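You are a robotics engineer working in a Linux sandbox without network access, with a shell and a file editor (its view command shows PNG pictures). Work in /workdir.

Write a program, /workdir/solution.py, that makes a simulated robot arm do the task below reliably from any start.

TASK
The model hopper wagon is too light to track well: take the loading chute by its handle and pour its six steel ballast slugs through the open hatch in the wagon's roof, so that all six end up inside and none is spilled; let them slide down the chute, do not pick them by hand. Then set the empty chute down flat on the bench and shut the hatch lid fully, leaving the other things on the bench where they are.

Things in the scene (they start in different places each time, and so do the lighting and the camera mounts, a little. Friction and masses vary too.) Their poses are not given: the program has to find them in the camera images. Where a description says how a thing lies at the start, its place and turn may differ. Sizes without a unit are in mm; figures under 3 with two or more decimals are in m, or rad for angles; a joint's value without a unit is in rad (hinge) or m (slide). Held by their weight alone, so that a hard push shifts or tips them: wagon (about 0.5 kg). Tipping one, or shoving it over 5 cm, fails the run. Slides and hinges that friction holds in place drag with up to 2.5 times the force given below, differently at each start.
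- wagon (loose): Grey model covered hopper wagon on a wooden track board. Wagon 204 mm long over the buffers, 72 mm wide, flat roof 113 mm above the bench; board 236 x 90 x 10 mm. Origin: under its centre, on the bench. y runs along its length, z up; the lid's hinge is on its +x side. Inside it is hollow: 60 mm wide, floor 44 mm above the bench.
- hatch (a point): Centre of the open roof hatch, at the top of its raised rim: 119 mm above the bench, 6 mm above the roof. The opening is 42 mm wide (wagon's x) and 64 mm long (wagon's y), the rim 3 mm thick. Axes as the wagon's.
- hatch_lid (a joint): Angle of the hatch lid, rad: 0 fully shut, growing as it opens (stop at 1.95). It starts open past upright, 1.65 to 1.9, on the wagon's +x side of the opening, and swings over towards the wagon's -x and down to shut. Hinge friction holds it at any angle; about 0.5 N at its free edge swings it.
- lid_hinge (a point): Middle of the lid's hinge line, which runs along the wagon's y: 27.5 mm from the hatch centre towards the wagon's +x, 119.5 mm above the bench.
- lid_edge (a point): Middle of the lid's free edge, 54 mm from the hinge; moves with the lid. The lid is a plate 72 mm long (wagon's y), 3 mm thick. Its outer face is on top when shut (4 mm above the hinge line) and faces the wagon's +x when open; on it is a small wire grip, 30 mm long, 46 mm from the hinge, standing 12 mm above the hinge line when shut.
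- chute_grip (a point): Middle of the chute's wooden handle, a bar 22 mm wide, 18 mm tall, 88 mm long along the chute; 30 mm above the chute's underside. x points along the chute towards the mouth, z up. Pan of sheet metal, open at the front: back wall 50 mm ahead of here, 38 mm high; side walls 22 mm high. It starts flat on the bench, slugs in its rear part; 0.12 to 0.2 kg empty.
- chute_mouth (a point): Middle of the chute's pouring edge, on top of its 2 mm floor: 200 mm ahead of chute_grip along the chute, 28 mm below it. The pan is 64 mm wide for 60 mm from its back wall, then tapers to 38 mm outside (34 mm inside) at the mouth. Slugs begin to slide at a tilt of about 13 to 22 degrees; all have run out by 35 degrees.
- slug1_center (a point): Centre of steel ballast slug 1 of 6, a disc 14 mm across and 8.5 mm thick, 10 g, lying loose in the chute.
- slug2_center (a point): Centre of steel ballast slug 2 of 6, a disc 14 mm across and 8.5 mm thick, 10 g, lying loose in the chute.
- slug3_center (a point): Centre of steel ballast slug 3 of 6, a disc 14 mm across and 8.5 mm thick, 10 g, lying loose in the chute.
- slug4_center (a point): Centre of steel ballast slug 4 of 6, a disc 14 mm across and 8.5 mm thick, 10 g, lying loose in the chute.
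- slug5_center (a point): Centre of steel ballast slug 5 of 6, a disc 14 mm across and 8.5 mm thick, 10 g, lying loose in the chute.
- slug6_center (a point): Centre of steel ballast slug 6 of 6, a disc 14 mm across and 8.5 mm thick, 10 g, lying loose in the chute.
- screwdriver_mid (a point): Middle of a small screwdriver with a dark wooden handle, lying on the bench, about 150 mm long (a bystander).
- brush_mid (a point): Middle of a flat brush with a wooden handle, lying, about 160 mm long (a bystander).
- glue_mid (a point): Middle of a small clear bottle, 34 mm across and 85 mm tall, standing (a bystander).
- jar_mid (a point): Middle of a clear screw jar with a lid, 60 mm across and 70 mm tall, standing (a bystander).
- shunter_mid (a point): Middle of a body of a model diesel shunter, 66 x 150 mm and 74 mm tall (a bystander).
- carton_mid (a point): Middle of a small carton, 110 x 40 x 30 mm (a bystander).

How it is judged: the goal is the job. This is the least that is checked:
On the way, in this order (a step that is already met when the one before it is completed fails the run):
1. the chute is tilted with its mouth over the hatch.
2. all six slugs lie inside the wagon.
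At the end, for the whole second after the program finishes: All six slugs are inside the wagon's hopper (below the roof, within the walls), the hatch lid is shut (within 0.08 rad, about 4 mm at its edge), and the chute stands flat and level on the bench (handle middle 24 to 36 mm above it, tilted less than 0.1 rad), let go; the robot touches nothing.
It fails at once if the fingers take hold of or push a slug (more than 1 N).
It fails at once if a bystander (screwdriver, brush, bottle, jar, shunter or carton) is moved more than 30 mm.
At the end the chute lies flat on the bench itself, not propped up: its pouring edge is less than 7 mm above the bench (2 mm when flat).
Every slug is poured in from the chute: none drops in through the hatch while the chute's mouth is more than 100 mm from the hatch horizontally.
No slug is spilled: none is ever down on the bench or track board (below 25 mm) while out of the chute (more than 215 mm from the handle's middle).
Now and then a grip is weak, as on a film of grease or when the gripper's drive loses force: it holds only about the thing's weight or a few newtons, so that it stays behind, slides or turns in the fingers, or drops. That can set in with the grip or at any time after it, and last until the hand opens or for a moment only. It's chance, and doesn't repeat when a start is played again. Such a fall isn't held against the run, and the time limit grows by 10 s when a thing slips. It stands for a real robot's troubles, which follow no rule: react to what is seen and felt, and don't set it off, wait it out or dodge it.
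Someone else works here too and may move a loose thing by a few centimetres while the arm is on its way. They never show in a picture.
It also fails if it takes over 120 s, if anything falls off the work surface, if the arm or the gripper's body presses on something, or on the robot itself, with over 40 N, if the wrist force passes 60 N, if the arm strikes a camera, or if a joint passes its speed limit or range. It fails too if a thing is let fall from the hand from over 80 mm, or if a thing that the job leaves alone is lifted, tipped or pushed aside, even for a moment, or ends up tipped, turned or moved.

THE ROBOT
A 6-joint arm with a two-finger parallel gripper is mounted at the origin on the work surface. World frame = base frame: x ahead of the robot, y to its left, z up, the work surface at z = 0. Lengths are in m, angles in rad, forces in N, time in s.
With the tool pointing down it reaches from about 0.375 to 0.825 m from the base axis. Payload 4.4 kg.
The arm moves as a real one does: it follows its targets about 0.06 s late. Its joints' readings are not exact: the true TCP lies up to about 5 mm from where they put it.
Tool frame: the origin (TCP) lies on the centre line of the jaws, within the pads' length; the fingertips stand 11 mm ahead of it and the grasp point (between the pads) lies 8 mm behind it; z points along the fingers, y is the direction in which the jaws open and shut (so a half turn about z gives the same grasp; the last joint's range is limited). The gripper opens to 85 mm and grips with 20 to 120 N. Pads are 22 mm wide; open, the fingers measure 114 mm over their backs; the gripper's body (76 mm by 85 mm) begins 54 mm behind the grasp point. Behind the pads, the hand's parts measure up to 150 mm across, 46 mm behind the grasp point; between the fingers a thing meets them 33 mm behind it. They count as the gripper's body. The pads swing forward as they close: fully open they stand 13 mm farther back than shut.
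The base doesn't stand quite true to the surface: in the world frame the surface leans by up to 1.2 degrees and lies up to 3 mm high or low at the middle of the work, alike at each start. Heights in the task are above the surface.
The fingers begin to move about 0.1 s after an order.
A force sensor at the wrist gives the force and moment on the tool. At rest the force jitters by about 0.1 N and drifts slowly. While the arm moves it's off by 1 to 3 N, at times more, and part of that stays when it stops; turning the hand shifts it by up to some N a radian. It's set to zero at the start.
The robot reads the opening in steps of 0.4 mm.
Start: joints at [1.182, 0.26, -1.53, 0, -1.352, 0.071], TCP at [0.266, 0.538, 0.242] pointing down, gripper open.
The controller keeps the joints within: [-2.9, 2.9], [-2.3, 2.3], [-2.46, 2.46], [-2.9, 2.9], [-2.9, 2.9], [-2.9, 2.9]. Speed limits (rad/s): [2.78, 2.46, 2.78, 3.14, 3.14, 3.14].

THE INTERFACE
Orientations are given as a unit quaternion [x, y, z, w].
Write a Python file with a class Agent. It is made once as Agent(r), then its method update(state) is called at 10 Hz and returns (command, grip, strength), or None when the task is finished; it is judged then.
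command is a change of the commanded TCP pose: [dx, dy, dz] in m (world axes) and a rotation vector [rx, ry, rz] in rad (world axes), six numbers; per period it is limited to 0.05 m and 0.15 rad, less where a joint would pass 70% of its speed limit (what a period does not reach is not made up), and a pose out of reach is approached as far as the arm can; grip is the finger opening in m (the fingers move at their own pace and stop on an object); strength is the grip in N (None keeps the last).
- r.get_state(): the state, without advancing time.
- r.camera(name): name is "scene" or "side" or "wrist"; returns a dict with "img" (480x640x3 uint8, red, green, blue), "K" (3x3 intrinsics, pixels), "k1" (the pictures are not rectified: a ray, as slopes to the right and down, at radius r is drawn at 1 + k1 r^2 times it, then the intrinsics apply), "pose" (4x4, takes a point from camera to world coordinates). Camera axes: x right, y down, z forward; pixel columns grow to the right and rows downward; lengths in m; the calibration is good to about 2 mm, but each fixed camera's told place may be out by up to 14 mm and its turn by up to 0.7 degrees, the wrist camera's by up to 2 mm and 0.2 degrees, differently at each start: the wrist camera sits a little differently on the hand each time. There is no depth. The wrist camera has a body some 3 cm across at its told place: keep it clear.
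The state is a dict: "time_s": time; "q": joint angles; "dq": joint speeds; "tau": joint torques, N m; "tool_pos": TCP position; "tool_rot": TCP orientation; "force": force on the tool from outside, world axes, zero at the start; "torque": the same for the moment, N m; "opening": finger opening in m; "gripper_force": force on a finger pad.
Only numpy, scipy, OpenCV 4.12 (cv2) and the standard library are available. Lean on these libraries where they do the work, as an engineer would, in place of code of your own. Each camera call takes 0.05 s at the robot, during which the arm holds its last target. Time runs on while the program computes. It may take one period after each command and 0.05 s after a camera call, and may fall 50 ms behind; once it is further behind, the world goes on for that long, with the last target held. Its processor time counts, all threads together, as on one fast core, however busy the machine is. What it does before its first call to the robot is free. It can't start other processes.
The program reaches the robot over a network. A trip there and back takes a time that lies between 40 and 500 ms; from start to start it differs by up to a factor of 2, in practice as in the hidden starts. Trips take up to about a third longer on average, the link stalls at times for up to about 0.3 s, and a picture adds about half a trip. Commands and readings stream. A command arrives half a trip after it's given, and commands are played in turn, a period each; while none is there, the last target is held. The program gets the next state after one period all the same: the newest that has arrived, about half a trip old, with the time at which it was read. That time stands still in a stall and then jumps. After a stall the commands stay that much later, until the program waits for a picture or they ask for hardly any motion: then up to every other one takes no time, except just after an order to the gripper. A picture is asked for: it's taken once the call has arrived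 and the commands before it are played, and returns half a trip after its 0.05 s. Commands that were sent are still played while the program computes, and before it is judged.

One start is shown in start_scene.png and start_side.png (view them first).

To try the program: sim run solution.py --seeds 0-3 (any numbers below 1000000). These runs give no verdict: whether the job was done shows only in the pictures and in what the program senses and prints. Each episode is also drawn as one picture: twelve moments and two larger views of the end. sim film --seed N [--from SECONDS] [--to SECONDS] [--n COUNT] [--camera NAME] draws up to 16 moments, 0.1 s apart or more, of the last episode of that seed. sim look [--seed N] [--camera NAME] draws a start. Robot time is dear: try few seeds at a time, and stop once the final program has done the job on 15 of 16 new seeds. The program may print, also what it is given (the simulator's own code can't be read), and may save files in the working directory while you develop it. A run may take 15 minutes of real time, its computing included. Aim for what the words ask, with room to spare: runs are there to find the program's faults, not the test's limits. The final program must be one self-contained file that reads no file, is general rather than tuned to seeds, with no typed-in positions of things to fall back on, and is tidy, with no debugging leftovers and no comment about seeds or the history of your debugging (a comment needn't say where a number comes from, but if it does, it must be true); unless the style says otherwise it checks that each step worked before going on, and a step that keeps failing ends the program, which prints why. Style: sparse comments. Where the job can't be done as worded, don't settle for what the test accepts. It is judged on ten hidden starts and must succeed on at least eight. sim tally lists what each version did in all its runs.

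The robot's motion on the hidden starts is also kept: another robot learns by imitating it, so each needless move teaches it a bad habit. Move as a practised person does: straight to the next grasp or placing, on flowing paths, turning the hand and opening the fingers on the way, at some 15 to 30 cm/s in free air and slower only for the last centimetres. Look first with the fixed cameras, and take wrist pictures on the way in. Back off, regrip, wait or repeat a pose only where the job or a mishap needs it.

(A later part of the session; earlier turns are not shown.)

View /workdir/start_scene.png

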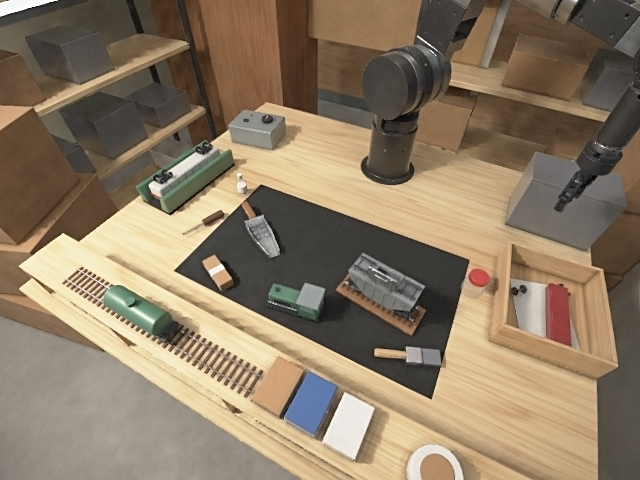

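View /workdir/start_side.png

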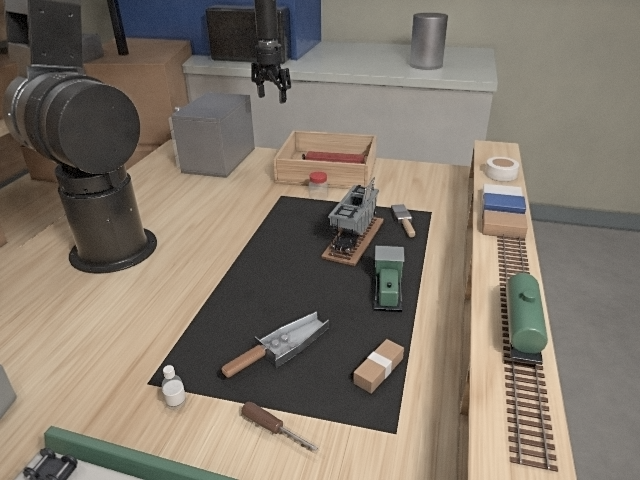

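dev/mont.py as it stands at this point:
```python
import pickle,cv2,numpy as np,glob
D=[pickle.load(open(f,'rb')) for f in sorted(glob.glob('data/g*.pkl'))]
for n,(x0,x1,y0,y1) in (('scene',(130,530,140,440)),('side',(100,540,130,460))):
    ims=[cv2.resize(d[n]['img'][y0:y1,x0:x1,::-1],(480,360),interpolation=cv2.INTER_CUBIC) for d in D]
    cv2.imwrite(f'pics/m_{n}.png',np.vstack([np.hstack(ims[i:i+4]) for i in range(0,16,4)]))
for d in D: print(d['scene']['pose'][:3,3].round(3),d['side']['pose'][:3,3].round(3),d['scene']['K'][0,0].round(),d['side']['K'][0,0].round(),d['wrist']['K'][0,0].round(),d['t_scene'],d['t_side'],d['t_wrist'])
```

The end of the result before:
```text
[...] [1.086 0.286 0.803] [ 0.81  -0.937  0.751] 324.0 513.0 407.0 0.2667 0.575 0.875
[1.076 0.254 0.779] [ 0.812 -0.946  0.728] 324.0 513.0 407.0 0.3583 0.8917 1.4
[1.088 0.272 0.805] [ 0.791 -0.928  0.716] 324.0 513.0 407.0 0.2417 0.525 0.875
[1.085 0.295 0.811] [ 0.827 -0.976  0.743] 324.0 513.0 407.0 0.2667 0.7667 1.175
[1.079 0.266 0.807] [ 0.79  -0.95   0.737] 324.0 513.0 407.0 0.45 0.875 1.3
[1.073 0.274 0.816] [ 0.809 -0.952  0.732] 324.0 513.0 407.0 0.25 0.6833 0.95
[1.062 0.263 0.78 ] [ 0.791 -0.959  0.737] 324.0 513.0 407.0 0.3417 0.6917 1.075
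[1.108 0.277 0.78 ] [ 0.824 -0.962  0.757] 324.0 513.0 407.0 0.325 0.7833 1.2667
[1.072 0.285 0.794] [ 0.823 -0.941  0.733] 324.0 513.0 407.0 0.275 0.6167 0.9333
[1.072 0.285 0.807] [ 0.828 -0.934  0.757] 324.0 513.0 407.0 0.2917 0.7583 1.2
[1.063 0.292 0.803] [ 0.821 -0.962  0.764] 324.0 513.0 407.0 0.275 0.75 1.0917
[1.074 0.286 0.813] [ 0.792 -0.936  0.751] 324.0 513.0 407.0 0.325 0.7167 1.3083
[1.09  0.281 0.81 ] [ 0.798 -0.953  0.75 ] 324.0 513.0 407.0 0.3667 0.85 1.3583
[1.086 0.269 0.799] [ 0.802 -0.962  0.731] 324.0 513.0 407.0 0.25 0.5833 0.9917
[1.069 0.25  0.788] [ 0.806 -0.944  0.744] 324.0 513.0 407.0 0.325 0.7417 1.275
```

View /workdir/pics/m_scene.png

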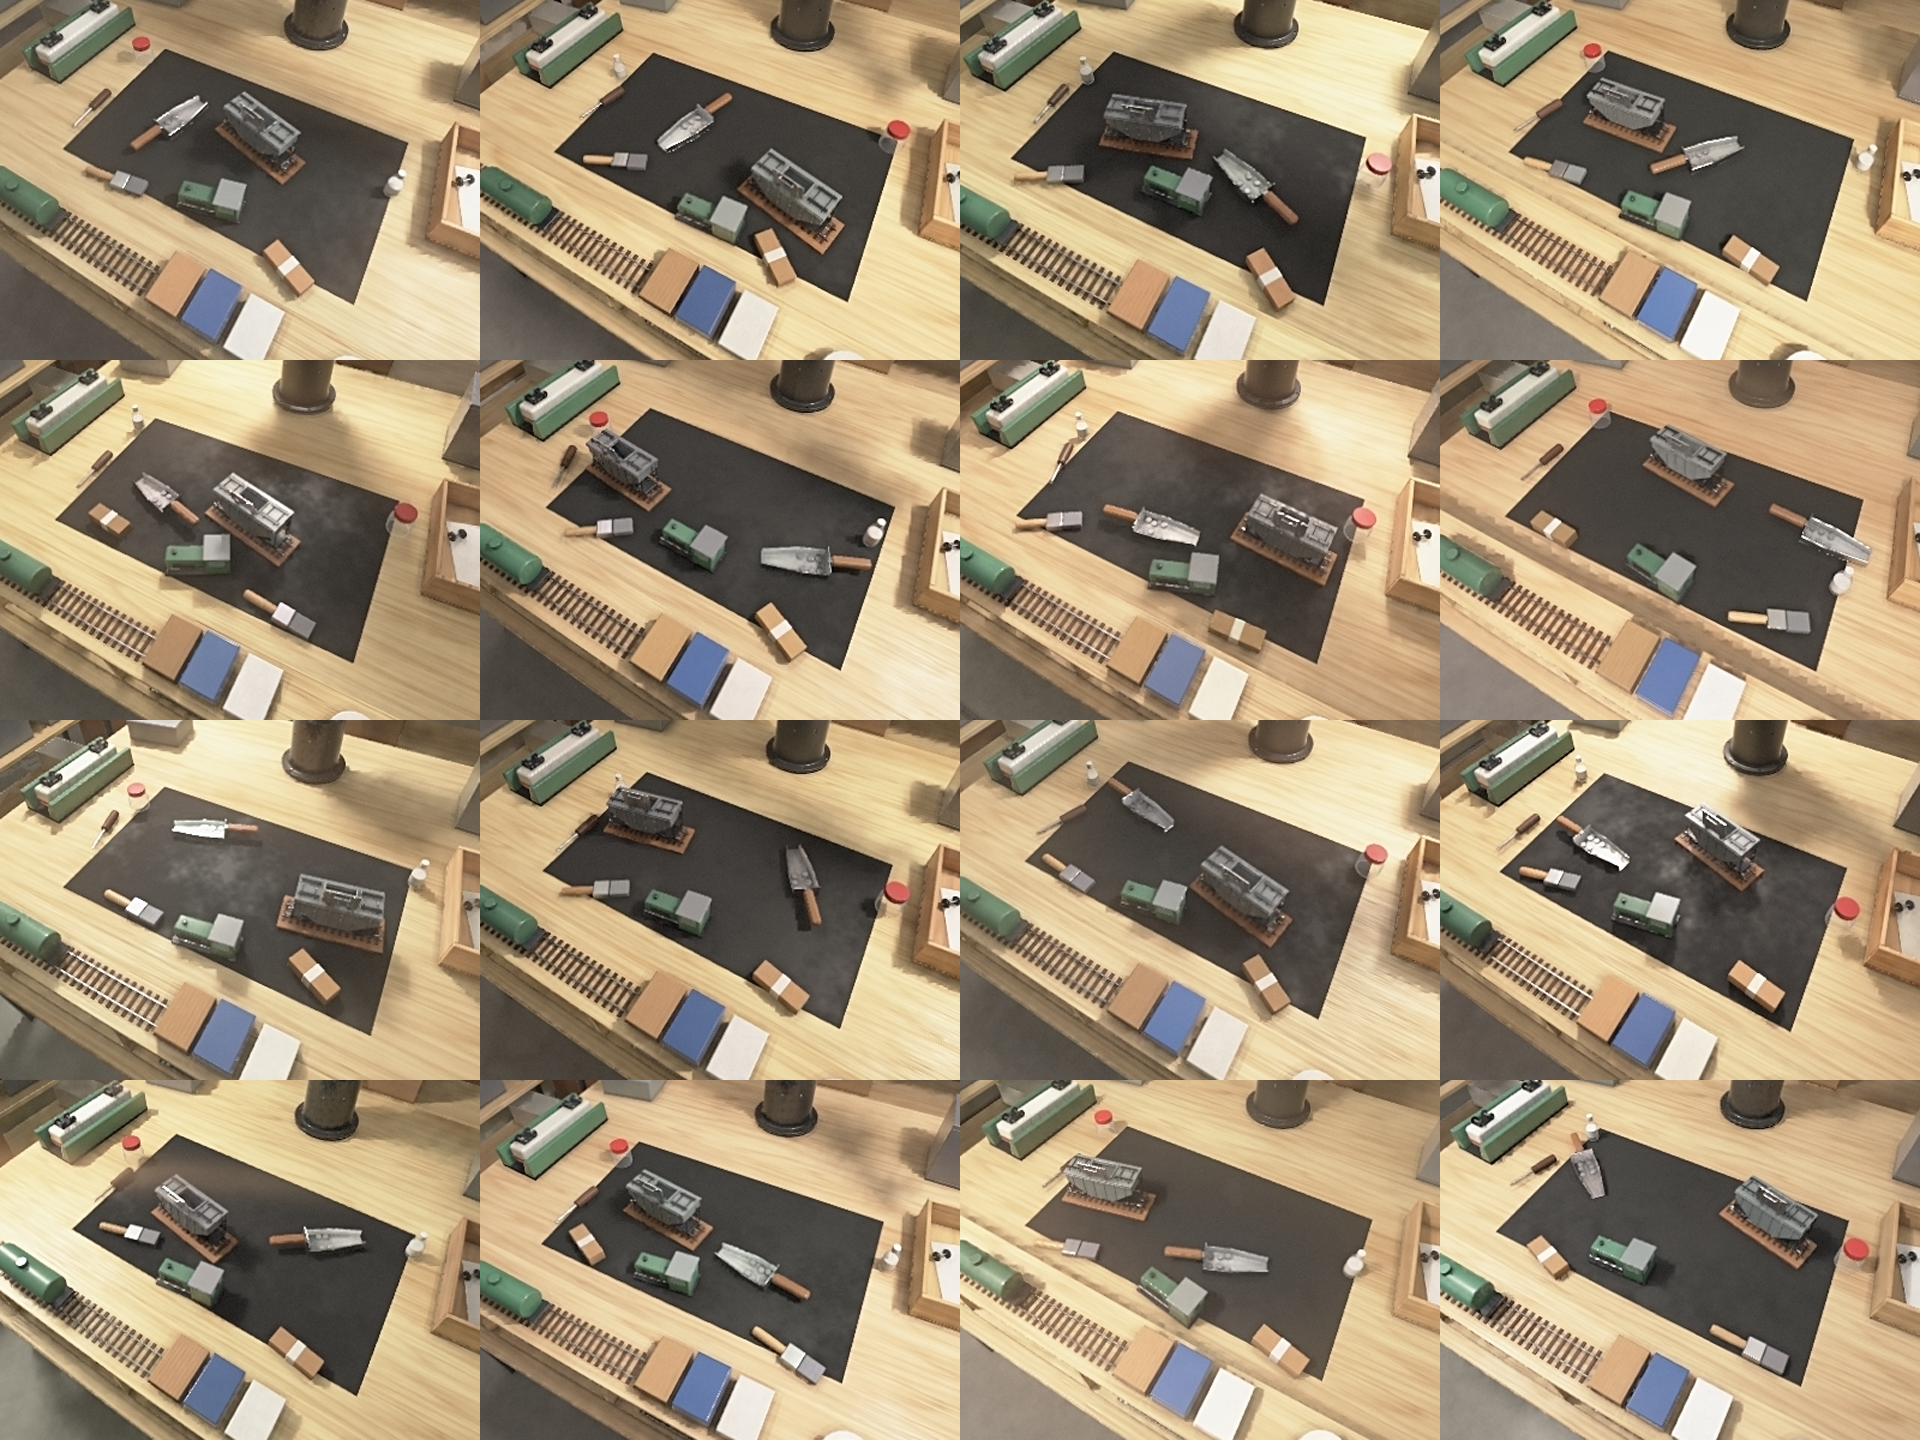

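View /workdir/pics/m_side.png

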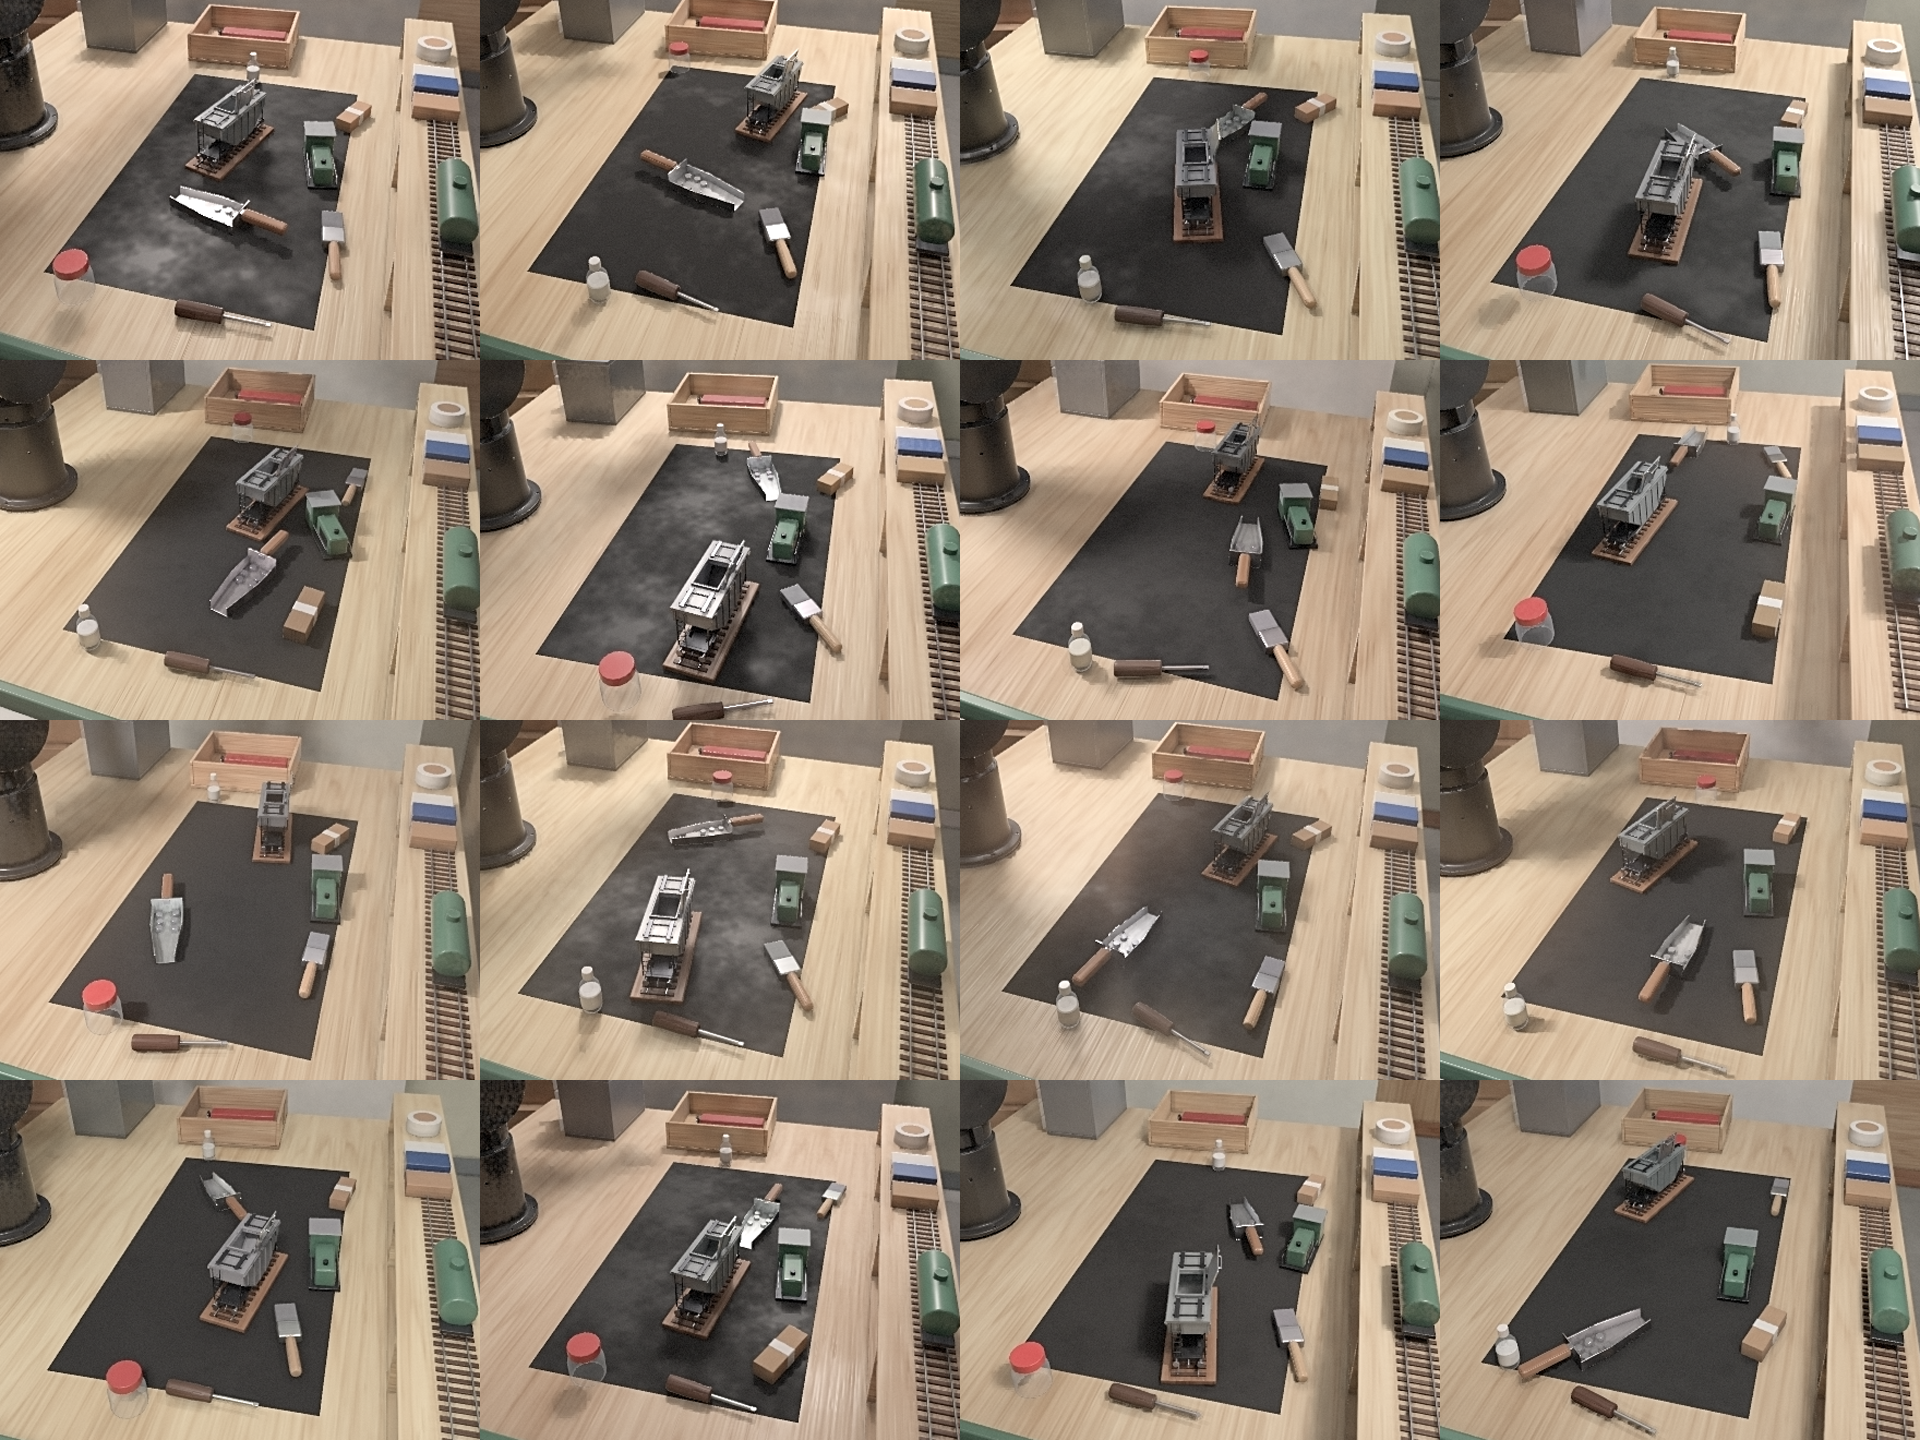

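```bash
cd /workdir; cat > dev/u.py <<'E'
import pickle,cv2,numpy as np,glob
def load(p): return [pickle.load(open(f,'rb')) for f in sorted(glob.glob(p))]
def proj(c,P):
    T=c['pose'];p=(np.asarray(P)-T[:3,3])@T[:3,:3];s=p[...,:2]/p[...,2:]
    s=s*(1+c['k1']*(s**2).sum(-1,keepdims=True));K=c['K']
    return s*[K[0,0],K[1,1]]+K[:2,2]
def ortho(c,z,x0=.2,x1=.9,y0=-.55,y1=.55,res=.002):
    X,Y=np.meshgrid(np.arange(x0,x1,res),np.arange(y0,y1,res),indexing='ij')
    uv=proj(c,np.stack([X,Y,X*0+z],-1)).astype(np.float32)
    return cv2.remap(c['img'],uv[...,0],uv[...,1],cv2.INTER_CUBIC)[...,::-1].copy()
def grid(ims,n):
    ims=list(ims)
    while len(ims)%n: ims.append(ims[0]*0)
    return np.vstack([np.hstack(ims[i:i+n]) for i in range(0,len(ims),n)])
E
cat > dev/o.py <<'E'
from u import *
D=load('data/g*.pkl')
ims=[]
for d in D[:6]:
  for n in ('scene','side'):
    o=ortho(d[n],0.01)
    for x in np.arange(.2,.9,.1): cv2.putText(o,'%.1f'%x,(0,int((x-.2)/.002)+4),0,.4,(255,0,0))
    for y in np.arange(-.5,.55,.1): cv2.putText(o,'|%.1f'%y,(int((y+.55)/.002)-2,10),0,.4,(255,0,0))
    ims.append(o)
cv2.imwrite('pics/o.png',grid(ims,3+1))
E
python3 dev/o.py
```

View /workdir/pics/o.png

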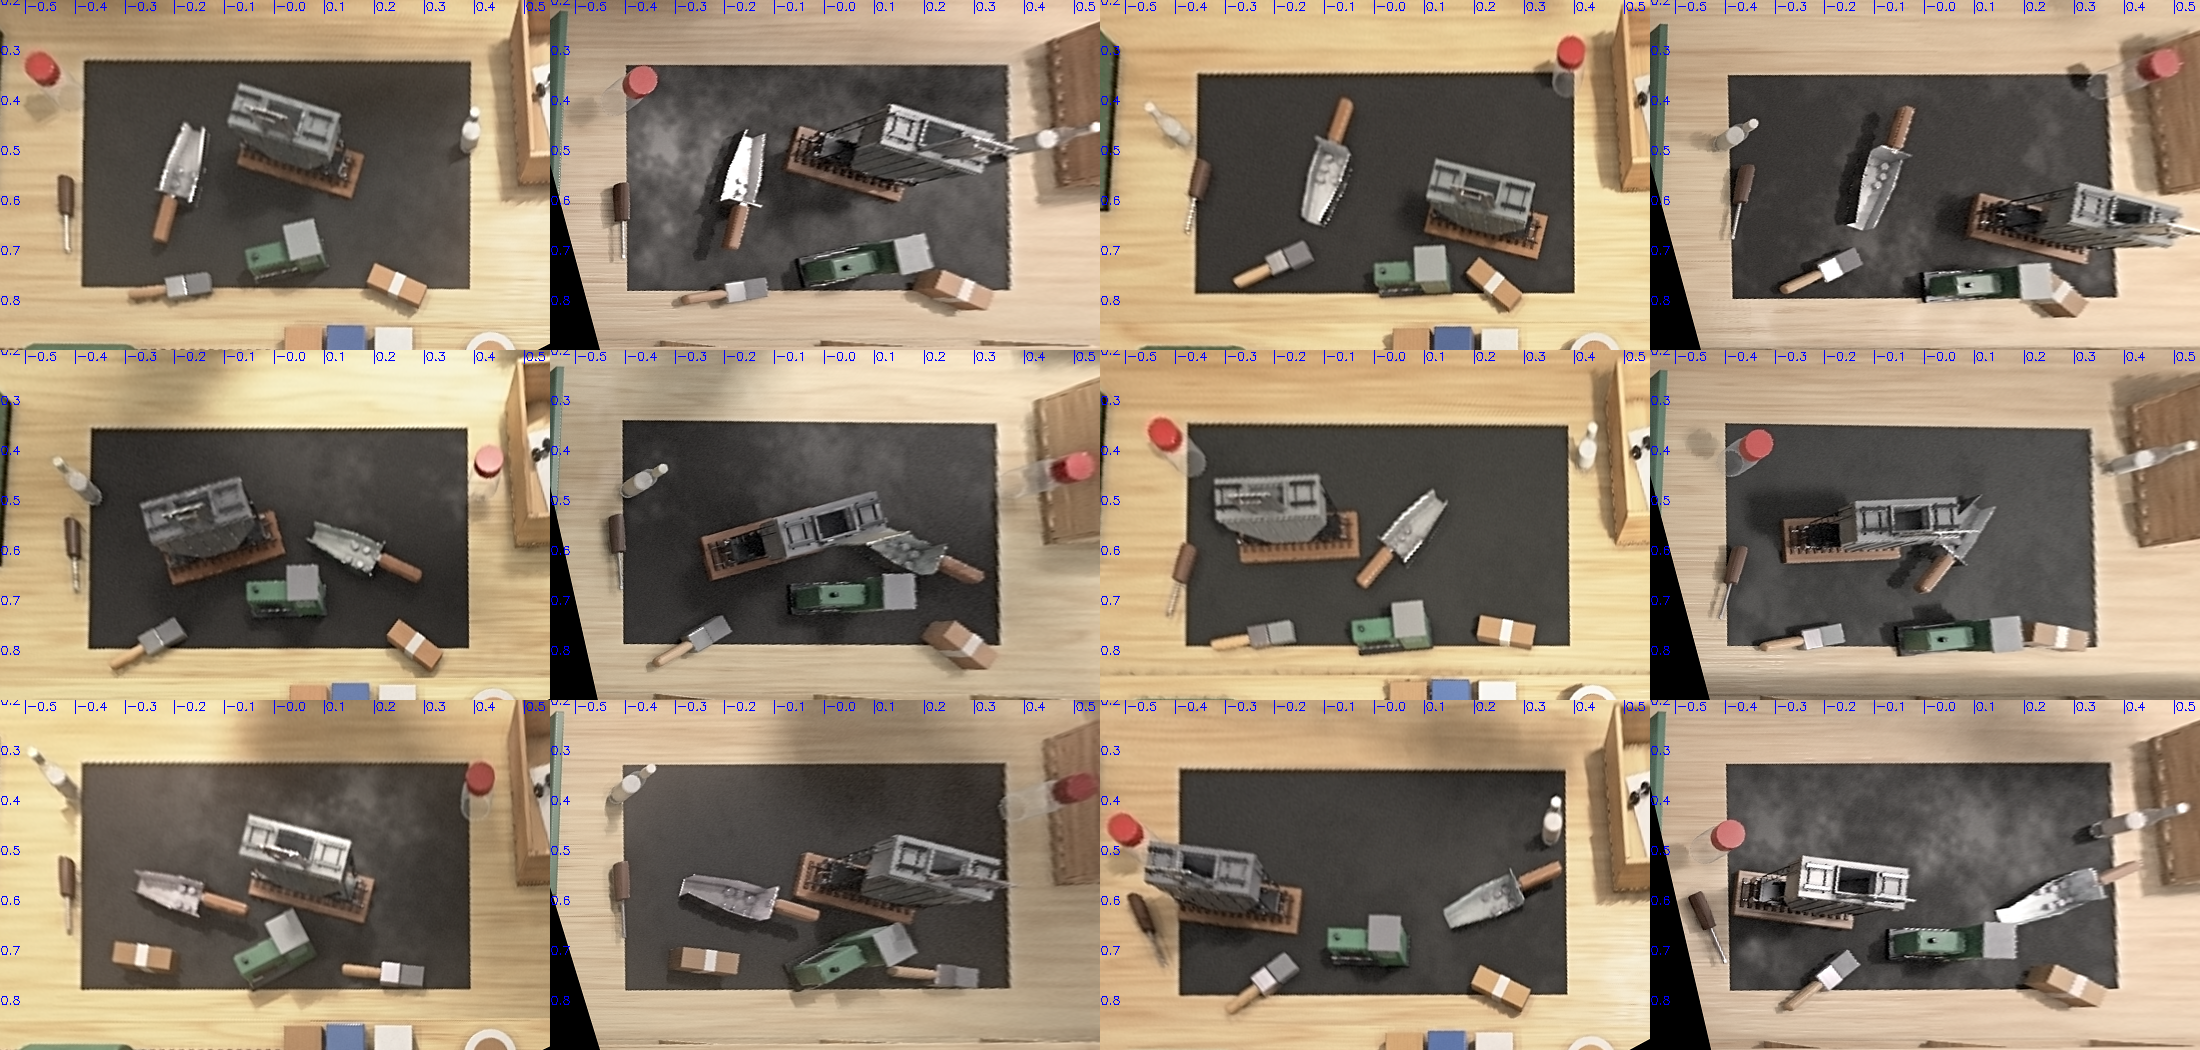

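```bash
cd /workdir; cat > dev/explore.py <<'E'
import pickle, numpy as np
from scipy.spatial.transform import Rotation as Rot
def ori(yaw,lean=0,roll=0): return Rot.from_euler('z',yaw,degrees=True)*Rot.from_euler('y',-lean,degrees=True)*Rot.from_euler('x',180+roll,degrees=True)
class Agent:
    def __init__(s, r):
        s.r=r; s.log=[]; s.pics=[]; st=r.get_state(); s.p=st['tool_pos'].copy(); s.R=Rot.from_quat(st['tool_rot']); s.g=s.run(); s.grip=.085
    def go(s,p,R,pic=True):
        p=np.array(p); d=p-s.p; w=(R*s.R.inv()).as_rotvec()
        n=int(max(np.linalg.norm(d)/.02,np.linalg.norm(w)/.07,4))+1
        u=np.linspace(0,1,n+1); u=np.diff(u*u*(3-2*u))
        for k in u: yield np.r_[d*k,w*k]
        s.p=p;s.R=R
        for k in range(4): yield np.zeros(6)
        if pic:
            c=s.r.camera('wrist'); c['st']=s.r.get_state(); s.pics.append(c)
            print(np.round(c['st']['tool_pos']-p,4),np.round(c['st']['q'],2),c['st']['force'].round(2),c['st']['torque'].round(3))
    def run(s):
        yield from s.go([.53,.05,.25],ori(90))
        yield from s.go([.53,-.08,.22],ori(90,30))
        yield from s.go([.48,.05,.2],ori(0))
        yield from s.go([.53,.18,.22],ori(-80,30))
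        yield from s.go([.62,.05,.22],ori(-100,0,25))
        yield from s.go([.62,.05,.22],ori(-100,0,-25))
        yield from s.go([.58,-.2,.15],ori(-150,0))
        yield from s.go([.64,-.22,.12],ori(-165,30))
        s.grip=0
        yield from s.go([.58,-.2,.15],ori(-80,0))
        pickle.dump((s.log,s.pics),open('/workdir/data/e0.pkl','wb'))
    def update(s,st):
        s.log.append(st)
        c=next(s.g,None)
        return None if c is None else (c,s.grip,None)
E
sim run dev/explore.py --seeds 0; cat > dev/v.py <<'E'
from u import *
log,pics=pickle.load(open('data/e0.pkl','rb'))
cv2.imwrite('pics/v.png',grid([c['img'][...,::-1] for c in pics],3))
E
python3 dev/v.py
```

View /workdir/pics/v.png

```text
seed 0: ran (23.5 s, 0.05 s of it while the program computed)
  peaks (forces smoothed over 0.04 s; joint_speed as a share of its limit): {'wrist_N': 2.44, 'joint_speed': 0.51}
  printed:
    [-0.0002 -0.0007 -0.0001] [ 0.17  0.08 -1.72  0.   -1.34 -1.4 ] [-2.17  0.09 -0.1 ] [0.01  0.075 0.003]
    [0.0025 0.0001 0.007 ] [-0.39  0.27 -1.58  0.48 -1.5  -2.05] [-2.39 -0.42  2.16] [-0.306  0.106  0.055]
    [-0.0003  0.0011  0.0003] [ 0.19 -0.02 -1.92  0.   -1.24  0.19] [ 3.9  -3.5   0.16] [-0.128 -0.13  -0.038]
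    [0.0006 0.0005 0.001 ] [ 0.68  0.34 -1.62 -0.46 -1.46  2.19] [ 1.01 -8.9   2.29] [ 0.036 -0.01  -0.085]
    [0.0002 0.0002 0.0005] [ 0.25 -0.01 -1.97 -0.25 -0.8   2.13] [-0.26 -9.9   0.62] [-0.219  0.275 -0.212]
    [0.0019 0.0007 0.0065] [ 0.09  0.75 -0.95  0.11 -1.86  1.84] [-1.02 -9.65 -0.43] [-0.407 -0.231  0.072]
    [-0.0018 -0.0001 -0.0006] [-0.26  0.37 -1.59 -0.   -1.19  2.36] [-4.43 -8.4  -0.17] [-0.288  0.165 -0.051]
    [0.0039 0.0001 0.0123] [-0.16  1.03 -0.76 -0.21 -1.82  2.72] [-4.87 -7.69  2.3 ] [-0.147 -0.147  0.047]
    [-0.0009  0.0005  0.0011] [-0.26  0.36 -1.59 -0.   -1.19  1.14] [ 1.33 -9.11  0.07] [-0.323 -0.043 -0.068]
seed 0 drawn, picture: /workdir/pics/film_17_0.png
1 run
```

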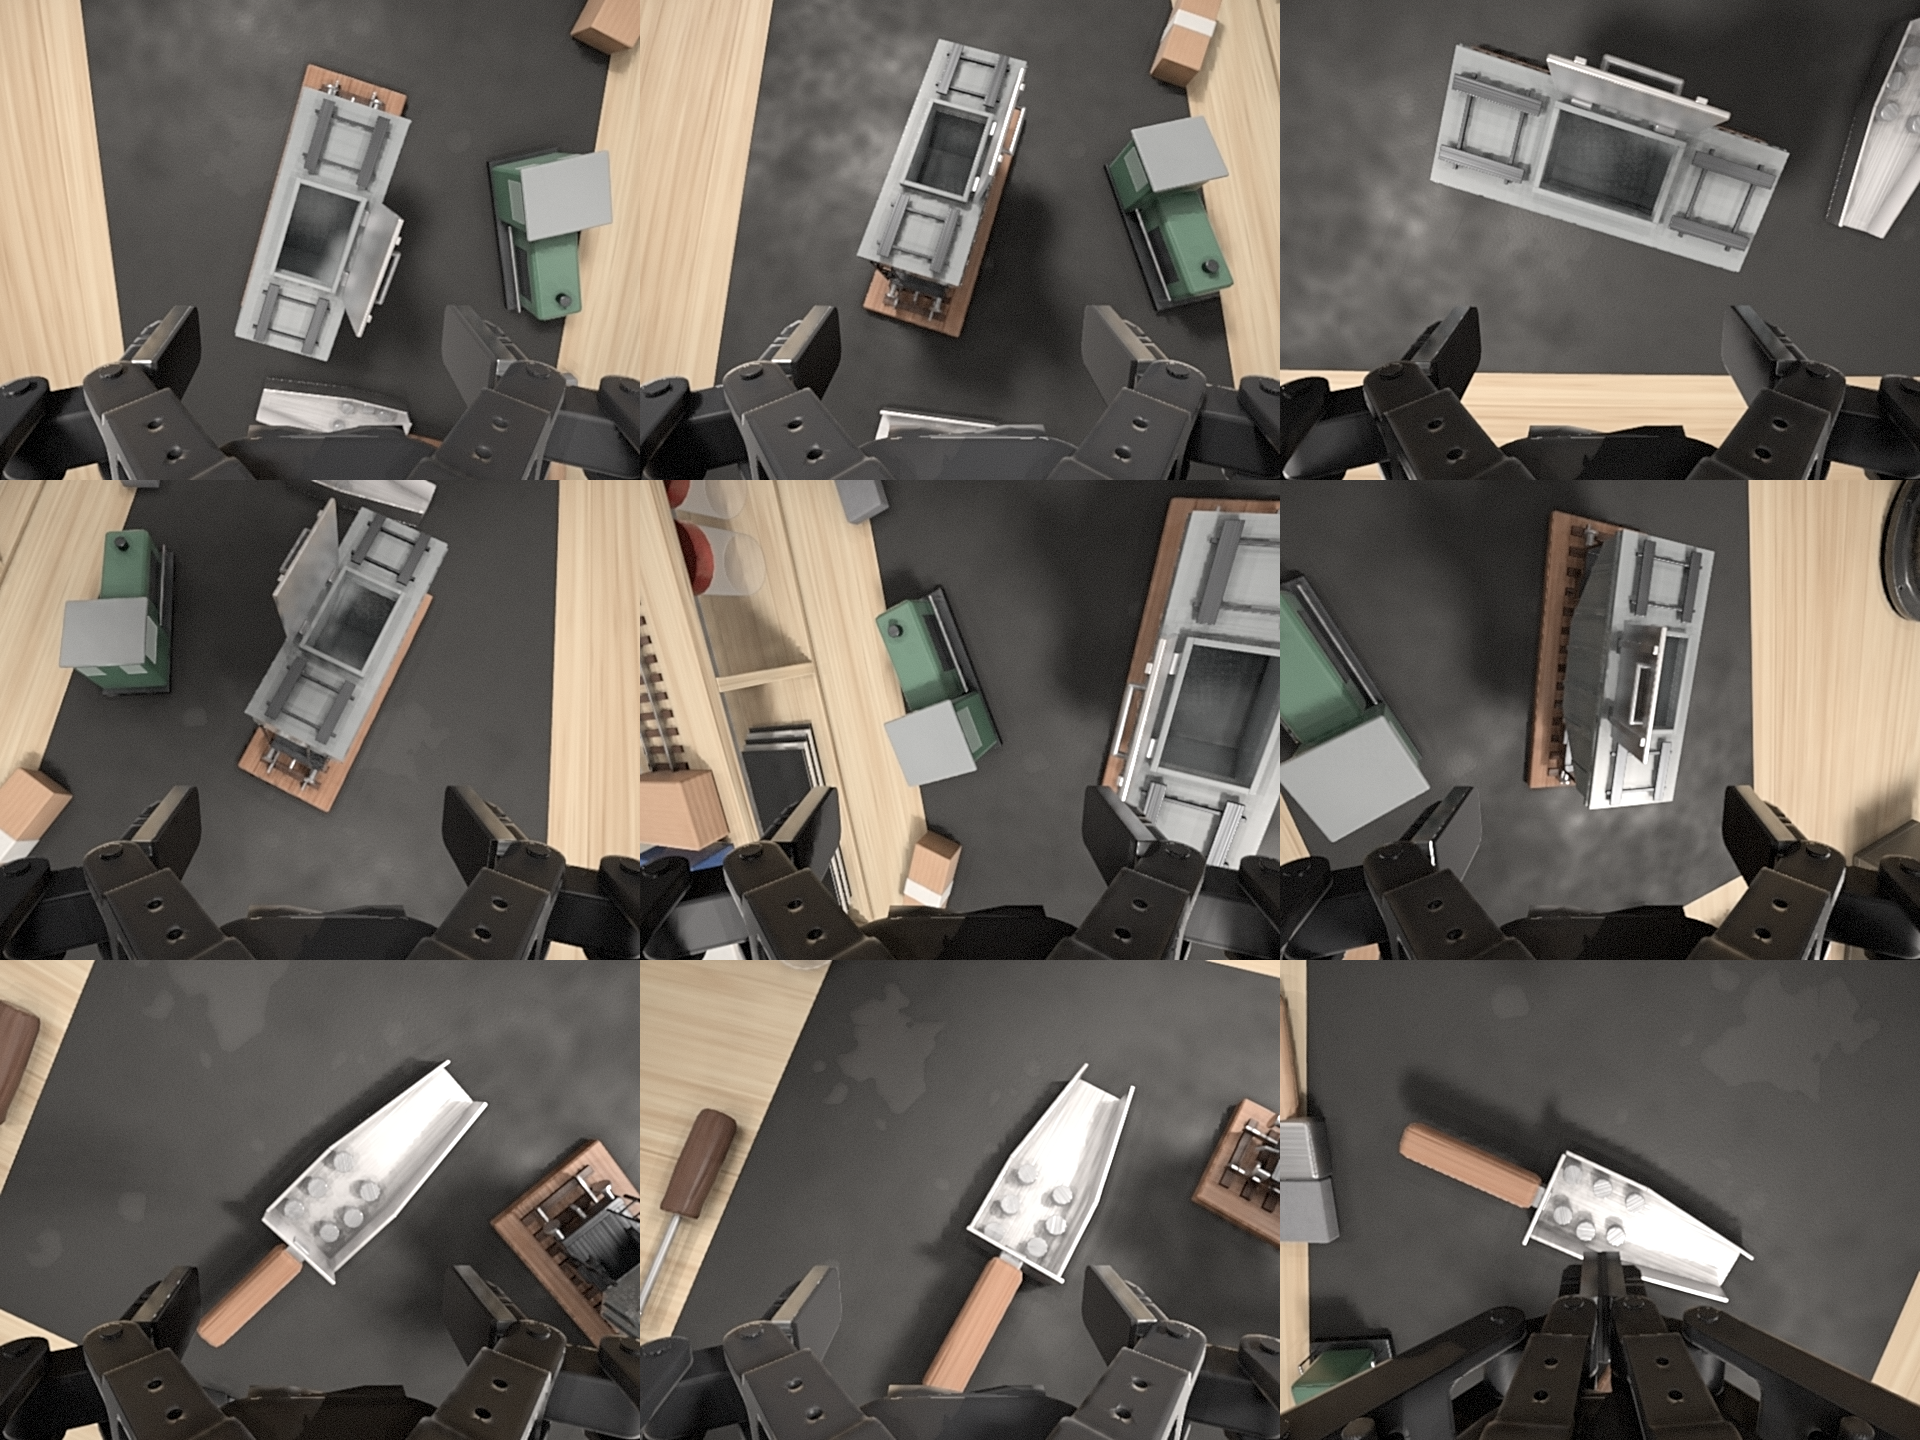

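```bash
cd /workdir; cat > dev/k.py <<'E'
from u import *
from scipy.spatial.transform import Rotation as Rot
from scipy.optimize import least_squares
np.set_printoptions(precision=4,suppress=True,linewidth=200)
log,pics=pickle.load(open('data/e0.pkl','rb'))
Q=np.array([s['q'] for s in log]);P=np.array([s['tool_pos'] for s in log]);R=Rot.from_quat([s['tool_rot'] for s in log])
import itertools
def rots(sg):
    ax=np.array([[0,0,1],[0,1,0],[0,-1,0],[0,0,sg[0]],[0,-1,0],[0,0,sg[1]]]);Rs=[];r=Rot.identity(len(Q))
    for i in range(6): r=r*Rot.from_rotvec(Q[:,i:i+1]*ax[i]);Rs.append(r)
    return Rs
for sg in itertools.product((1,-1),repeat=2):
    Rs=rots(sg);e=Rs[-1].inv()*R;print(sg,e.mean().as_rotvec(),(e*e.mean().inv()).magnitude().max())
    if (e*e.mean().inv()).magnitude().max()<.01:
        M=[r.as_matrix() for r in Rs]
        A=np.concatenate([np.tile(np.eye(3),(len(Q),1,1))]+M,2).reshape(-1,21)
        keep=[0,1,2,3,4,6,8,9,11,12,13,15,17,18,19,20]; keep=[0,1,2,3,4,6,8,9,11,12,13,15,18,19,20]
        x=np.zeros(21);x[keep]=np.linalg.lstsq(A[:,keep],P.ravel(),rcond=None)[0];print(x.reshape(7,3),np.abs(A@x-P.ravel()).max())
for c in pics:
    s=c['st'];Rt=Rot.from_quat(s['tool_rot']).as_matrix();print(Rt.T@(c['pose'][:3,3]-s['tool_pos']),Rot.from_matrix(Rt.T@c['pose'][:3,:3]).as_rotvec())
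for s in log[10:60]: print(round(s['time_s'],2),s['tool_pos'],s['force'],s['torque'])
E
python3 dev/k.py
```

View /workdir/pics/film_17_0.png

```text
(1, 1) [0.     0.     3.1415] 6.836455474325233e-16
[[ 0.      0.      0.3451]
 [ 0.      0.0211  0.    ]
 [-0.      0.      0.3758]
 [ 0.      0.      0.5142]
 [ 0.     -0.0638  0.    ]
 [ 0.      0.      0.    ]
 [ 0.      0.      0.3542]] 7.771561172376096e-16
(1, -1) [ 0.     -0.      1.0899] 3.0349555861614346
(-1, 1) [-0.3419  0.1084  3.0915] 0.8216401802470388
(-1, -1) [-0.      0.3448  1.0209] 3.0531205600114544
[ 0.0673 -0.0002 -0.1314] [-0.2086 -0.2085  1.5612]
[ 0.0675  0.0004 -0.1322] [-0.2105 -0.2079  1.5604]
[ 0.0671 -0.0003 -0.1316] [-0.2077 -0.2087  1.5612]
[ 0.0669 -0.0003 -0.1304] [-0.2091 -0.2066  1.5609]
[ 0.0674 -0.0005 -0.1319] [-0.2078 -0.2092  1.5612]
[ 0.0668 -0.0004 -0.1312] [-0.2082 -0.2087  1.5606]
[ 0.0672 -0.0003 -0.1327] [-0.2089 -0.211   1.5609]
[ 0.0671 -0.0003 -0.1312] [-0.2086 -0.209   1.5611]
[ 0.0671 -0.0004 -0.1314] [-0.2087 -0.208   1.5607]
0.88 [0.3079 0.46   0.2449] [-1.2    -0.0009 -0.4191] [0.0113 0.0298 0.0143]
0.97 [0.317  0.4429 0.2451] [-1.4809 -0.1608 -0.6552] [ 0.0217  0.0127 -0.0053]
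1.11 [0.334  0.4114 0.2458] [-0.6192  0.6961 -0.222 ] [0.0015 0.0252 0.0102]
1.21 [0.3467 0.3876 0.2464] [-0.2177  1.1094 -0.3829] [-0.0095  0.0186  0.014 ]
1.29 [0.3578 0.367  0.2469] [-1.7697 -0.0912 -0.1396] [0.0024 0.0413 0.0007]
1.38 [0.3704 0.3439 0.2474] [-0.6665  1.3369  0.0984] [0.0176 0.0306 0.0024]
1.48 [0.3834 0.3203 0.2479] [-1.1544  0.4577  0.1158] [-0.0034  0.0546 -0.021 ]
1.62 [0.4037 0.2836 0.2487] [-1.5605  0.8403  0.5161] [0.0122 0.0323 0.0147]
1.68 [0.4121 0.2685 0.249 ] [-1.5584 -0.2506 -0.0827] [-0.0103  0.0393  0.0007]
1.77 [0.4263 0.2427 0.2494] [-1.7887  1.0292 -0.3207] [-0.0082  0.0538  0.012 ]
1.92 [0.4449 0.2065 0.2496] [-0.718   0.1518  0.3461] [-0.0001  0.0446  0.0025]
2.02 [0.4553 0.1826 0.2491] [-1.8503  0.0409  0.0228] [-0.0006  0.0735  0.0157]
2.08 [0.4614 0.1694 0.249 ] [-1.9907  0.0582 -0.4121] [ 0.0063  0.0747 -0.0028]
2.21 [0.4774 0.1403 0.2497] [-3.0793 -0.1144  0.1191] [-0.0006  0.0766  0.0015]
2.3 [0.488  0.1219 0.25  ] [-1.9528  0.6407  0.4631] [-0.0237  0.0794  0.003 ]
2.4 [0.4981 0.1036 0.2499] [-1.9399 -0.1413 -0.5469] [-0.0253  0.0581  0.0075]
2.48 [0.505  0.0912 0.2499] [-2.4032  0.033  -0.2566] [-0.0056  0.0695  0.01  ]
2.58 [0.5134 0.0761 0.2499] [-1.7248 -0.3956  0.0214] [-0.0223  0.0291  0.0076]
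2.69 [0.5189 0.0653 0.2499] [-2.4709 -0.0418 -0.2922] [-0.0215  0.0974  0.0025]
2.8 [0.5239 0.0559 0.2507] [-1.9169 -0.3931 -0.583 ] [-0.0276  0.0835  0.0103]
2.87 [0.527  0.0522 0.2513] [-2.2991 -0.4889  0.1718] [-0.0222  0.073   0.0042]
3.01 [0.5304 0.0494 0.2507] [-2.2804 -0.3311  0.1037] [-0.0213  0.0642 -0.0067]
3.08 [0.5303 0.0493 0.25  ] [-2.1525  0.1879 -0.4037] [ 0.0033  0.0883 -0.0015]
3.58 [0.5298 0.0493 0.2499] [-2.3092  0.0657 -0.1267] [-0.0101  0.0923 -0.0008]
3.66 [0.5298 0.0493 0.2499] [-2.2305 -0.0012 -0.1044] [-0.0012  0.1033 -0.0106]
3.77 [0.5293 0.0504 0.2495] [-2.3491  0.8496  0.1723] [0.0568 0.0873 0.0006]
3.88 [0.5286 0.0464 0.2478] [-1.923   1.7699  0.5221] [0.0832 0.0754 0.0109]
3.96 [0.5282 0.0359 0.2457] [-2.5208  2.026   0.2055] [0.0451 0.0843 0.0259]
4.07 [0.5298 0.012  0.2436] [-1.7682  0.0259  2.1023] [-0.0798  0.0323 -0.0116]
4.17 [ 0.5298 -0.0143  0.2418] [-2.5711 -1.3896  1.5993] [-0.1882  0.1173  0.0245]
4.27 [ 0.5304 -0.0403  0.2374] [-2.0487 -1.4001  2.5431] [-0.2553  0.0896  0.04  ]
4.34 [ 0.5307 -0.0576  0.2321] [-2.7881 -1.475   1.6448] [-0.3163  0.1113  0.0428]
4.48 [ 0.5309 -0.0798  0.2201] [-2.2338 -1.4639  1.4968] [-0.4012  0.0869  0.0357]
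4.57 [ 0.5305 -0.0833  0.2153] [-1.9525 -1.4997  1.4924] [-0.4145  0.0771  0.0346]
4.67 [ 0.5309 -0.082   0.217 ] [-2.2843 -0.7537  1.9907] [-0.304   0.0893  0.0387]
5.15 [ 0.5316 -0.0795  0.2261] [-2.6599 -0.4841  2.104 ] [-0.3087  0.1261  0.0575]
5.25 [ 0.5315 -0.0794  0.226 ] [-2.5125 -0.7425  2.4349] [-0.3032  0.0959  0.0452]
5.35 [ 0.5312 -0.0793  0.2257] [-2.127  -0.5318  3.0286] [-0.3071  0.0957  0.0577]
5.45 [ 0.5288 -0.0772  0.2234] [-2.745  -0.4588  2.8603] [-0.2815  0.1058  0.0511]
5.51 [ 0.5284 -0.0756  0.2211] [-2.0448 -1.1426  2.5631] [-0.3246  0.0839  0.0315]
5.64 [ 0.5266 -0.0696  0.2185] [-2.0636 -0.2078  2.2778] [-0.3037  0.0682  0.044 ]
5.76 [ 0.5246 -0.0645  0.2183] [-1.3636 -0.8455  2.4596] [-0.2936  0.0675  0.0276]
5.84 [ 0.5231 -0.0601  0.2184] [-0.7225 -0.8135  2.1084] [-0.2652  0.0665  0.0287]
5.93 [ 0.5209 -0.0547  0.218 ] [-0.1798  0.008   2.7647] [-0.2453  0.0688  0.0145]
6.03 [ 0.5179 -0.0482  0.2178] [-0.7863 -0.0355  2.5297] [-0.2383  0.1     0.0182]
6.12 [ 0.5166 -0.0437  0.217 ] [-0.2234 -0.321   2.1822] [-0.2499  0.0496 -0.0066]
6.26 [ 0.5119 -0.033   0.2145] [-0.4337 -0.8123  2.0455] [-0.2279  0.0751 -0.0138]
6.35 [ 0.5086 -0.0256  0.2139] [ 0.2377 -0.4239  2.3264] [-0.1891  0.0587 -0.0028]
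6.45 [ 0.506  -0.0184  0.2131] [ 1.1578 -0.3763  1.4864] [-0.1959  0.0301 -0.03  ]
6.55 [ 0.5026 -0.0102  0.2119] [ 0.7513 -1.3883  1.1744] [-0.1666  0.014  -0.0369]
```

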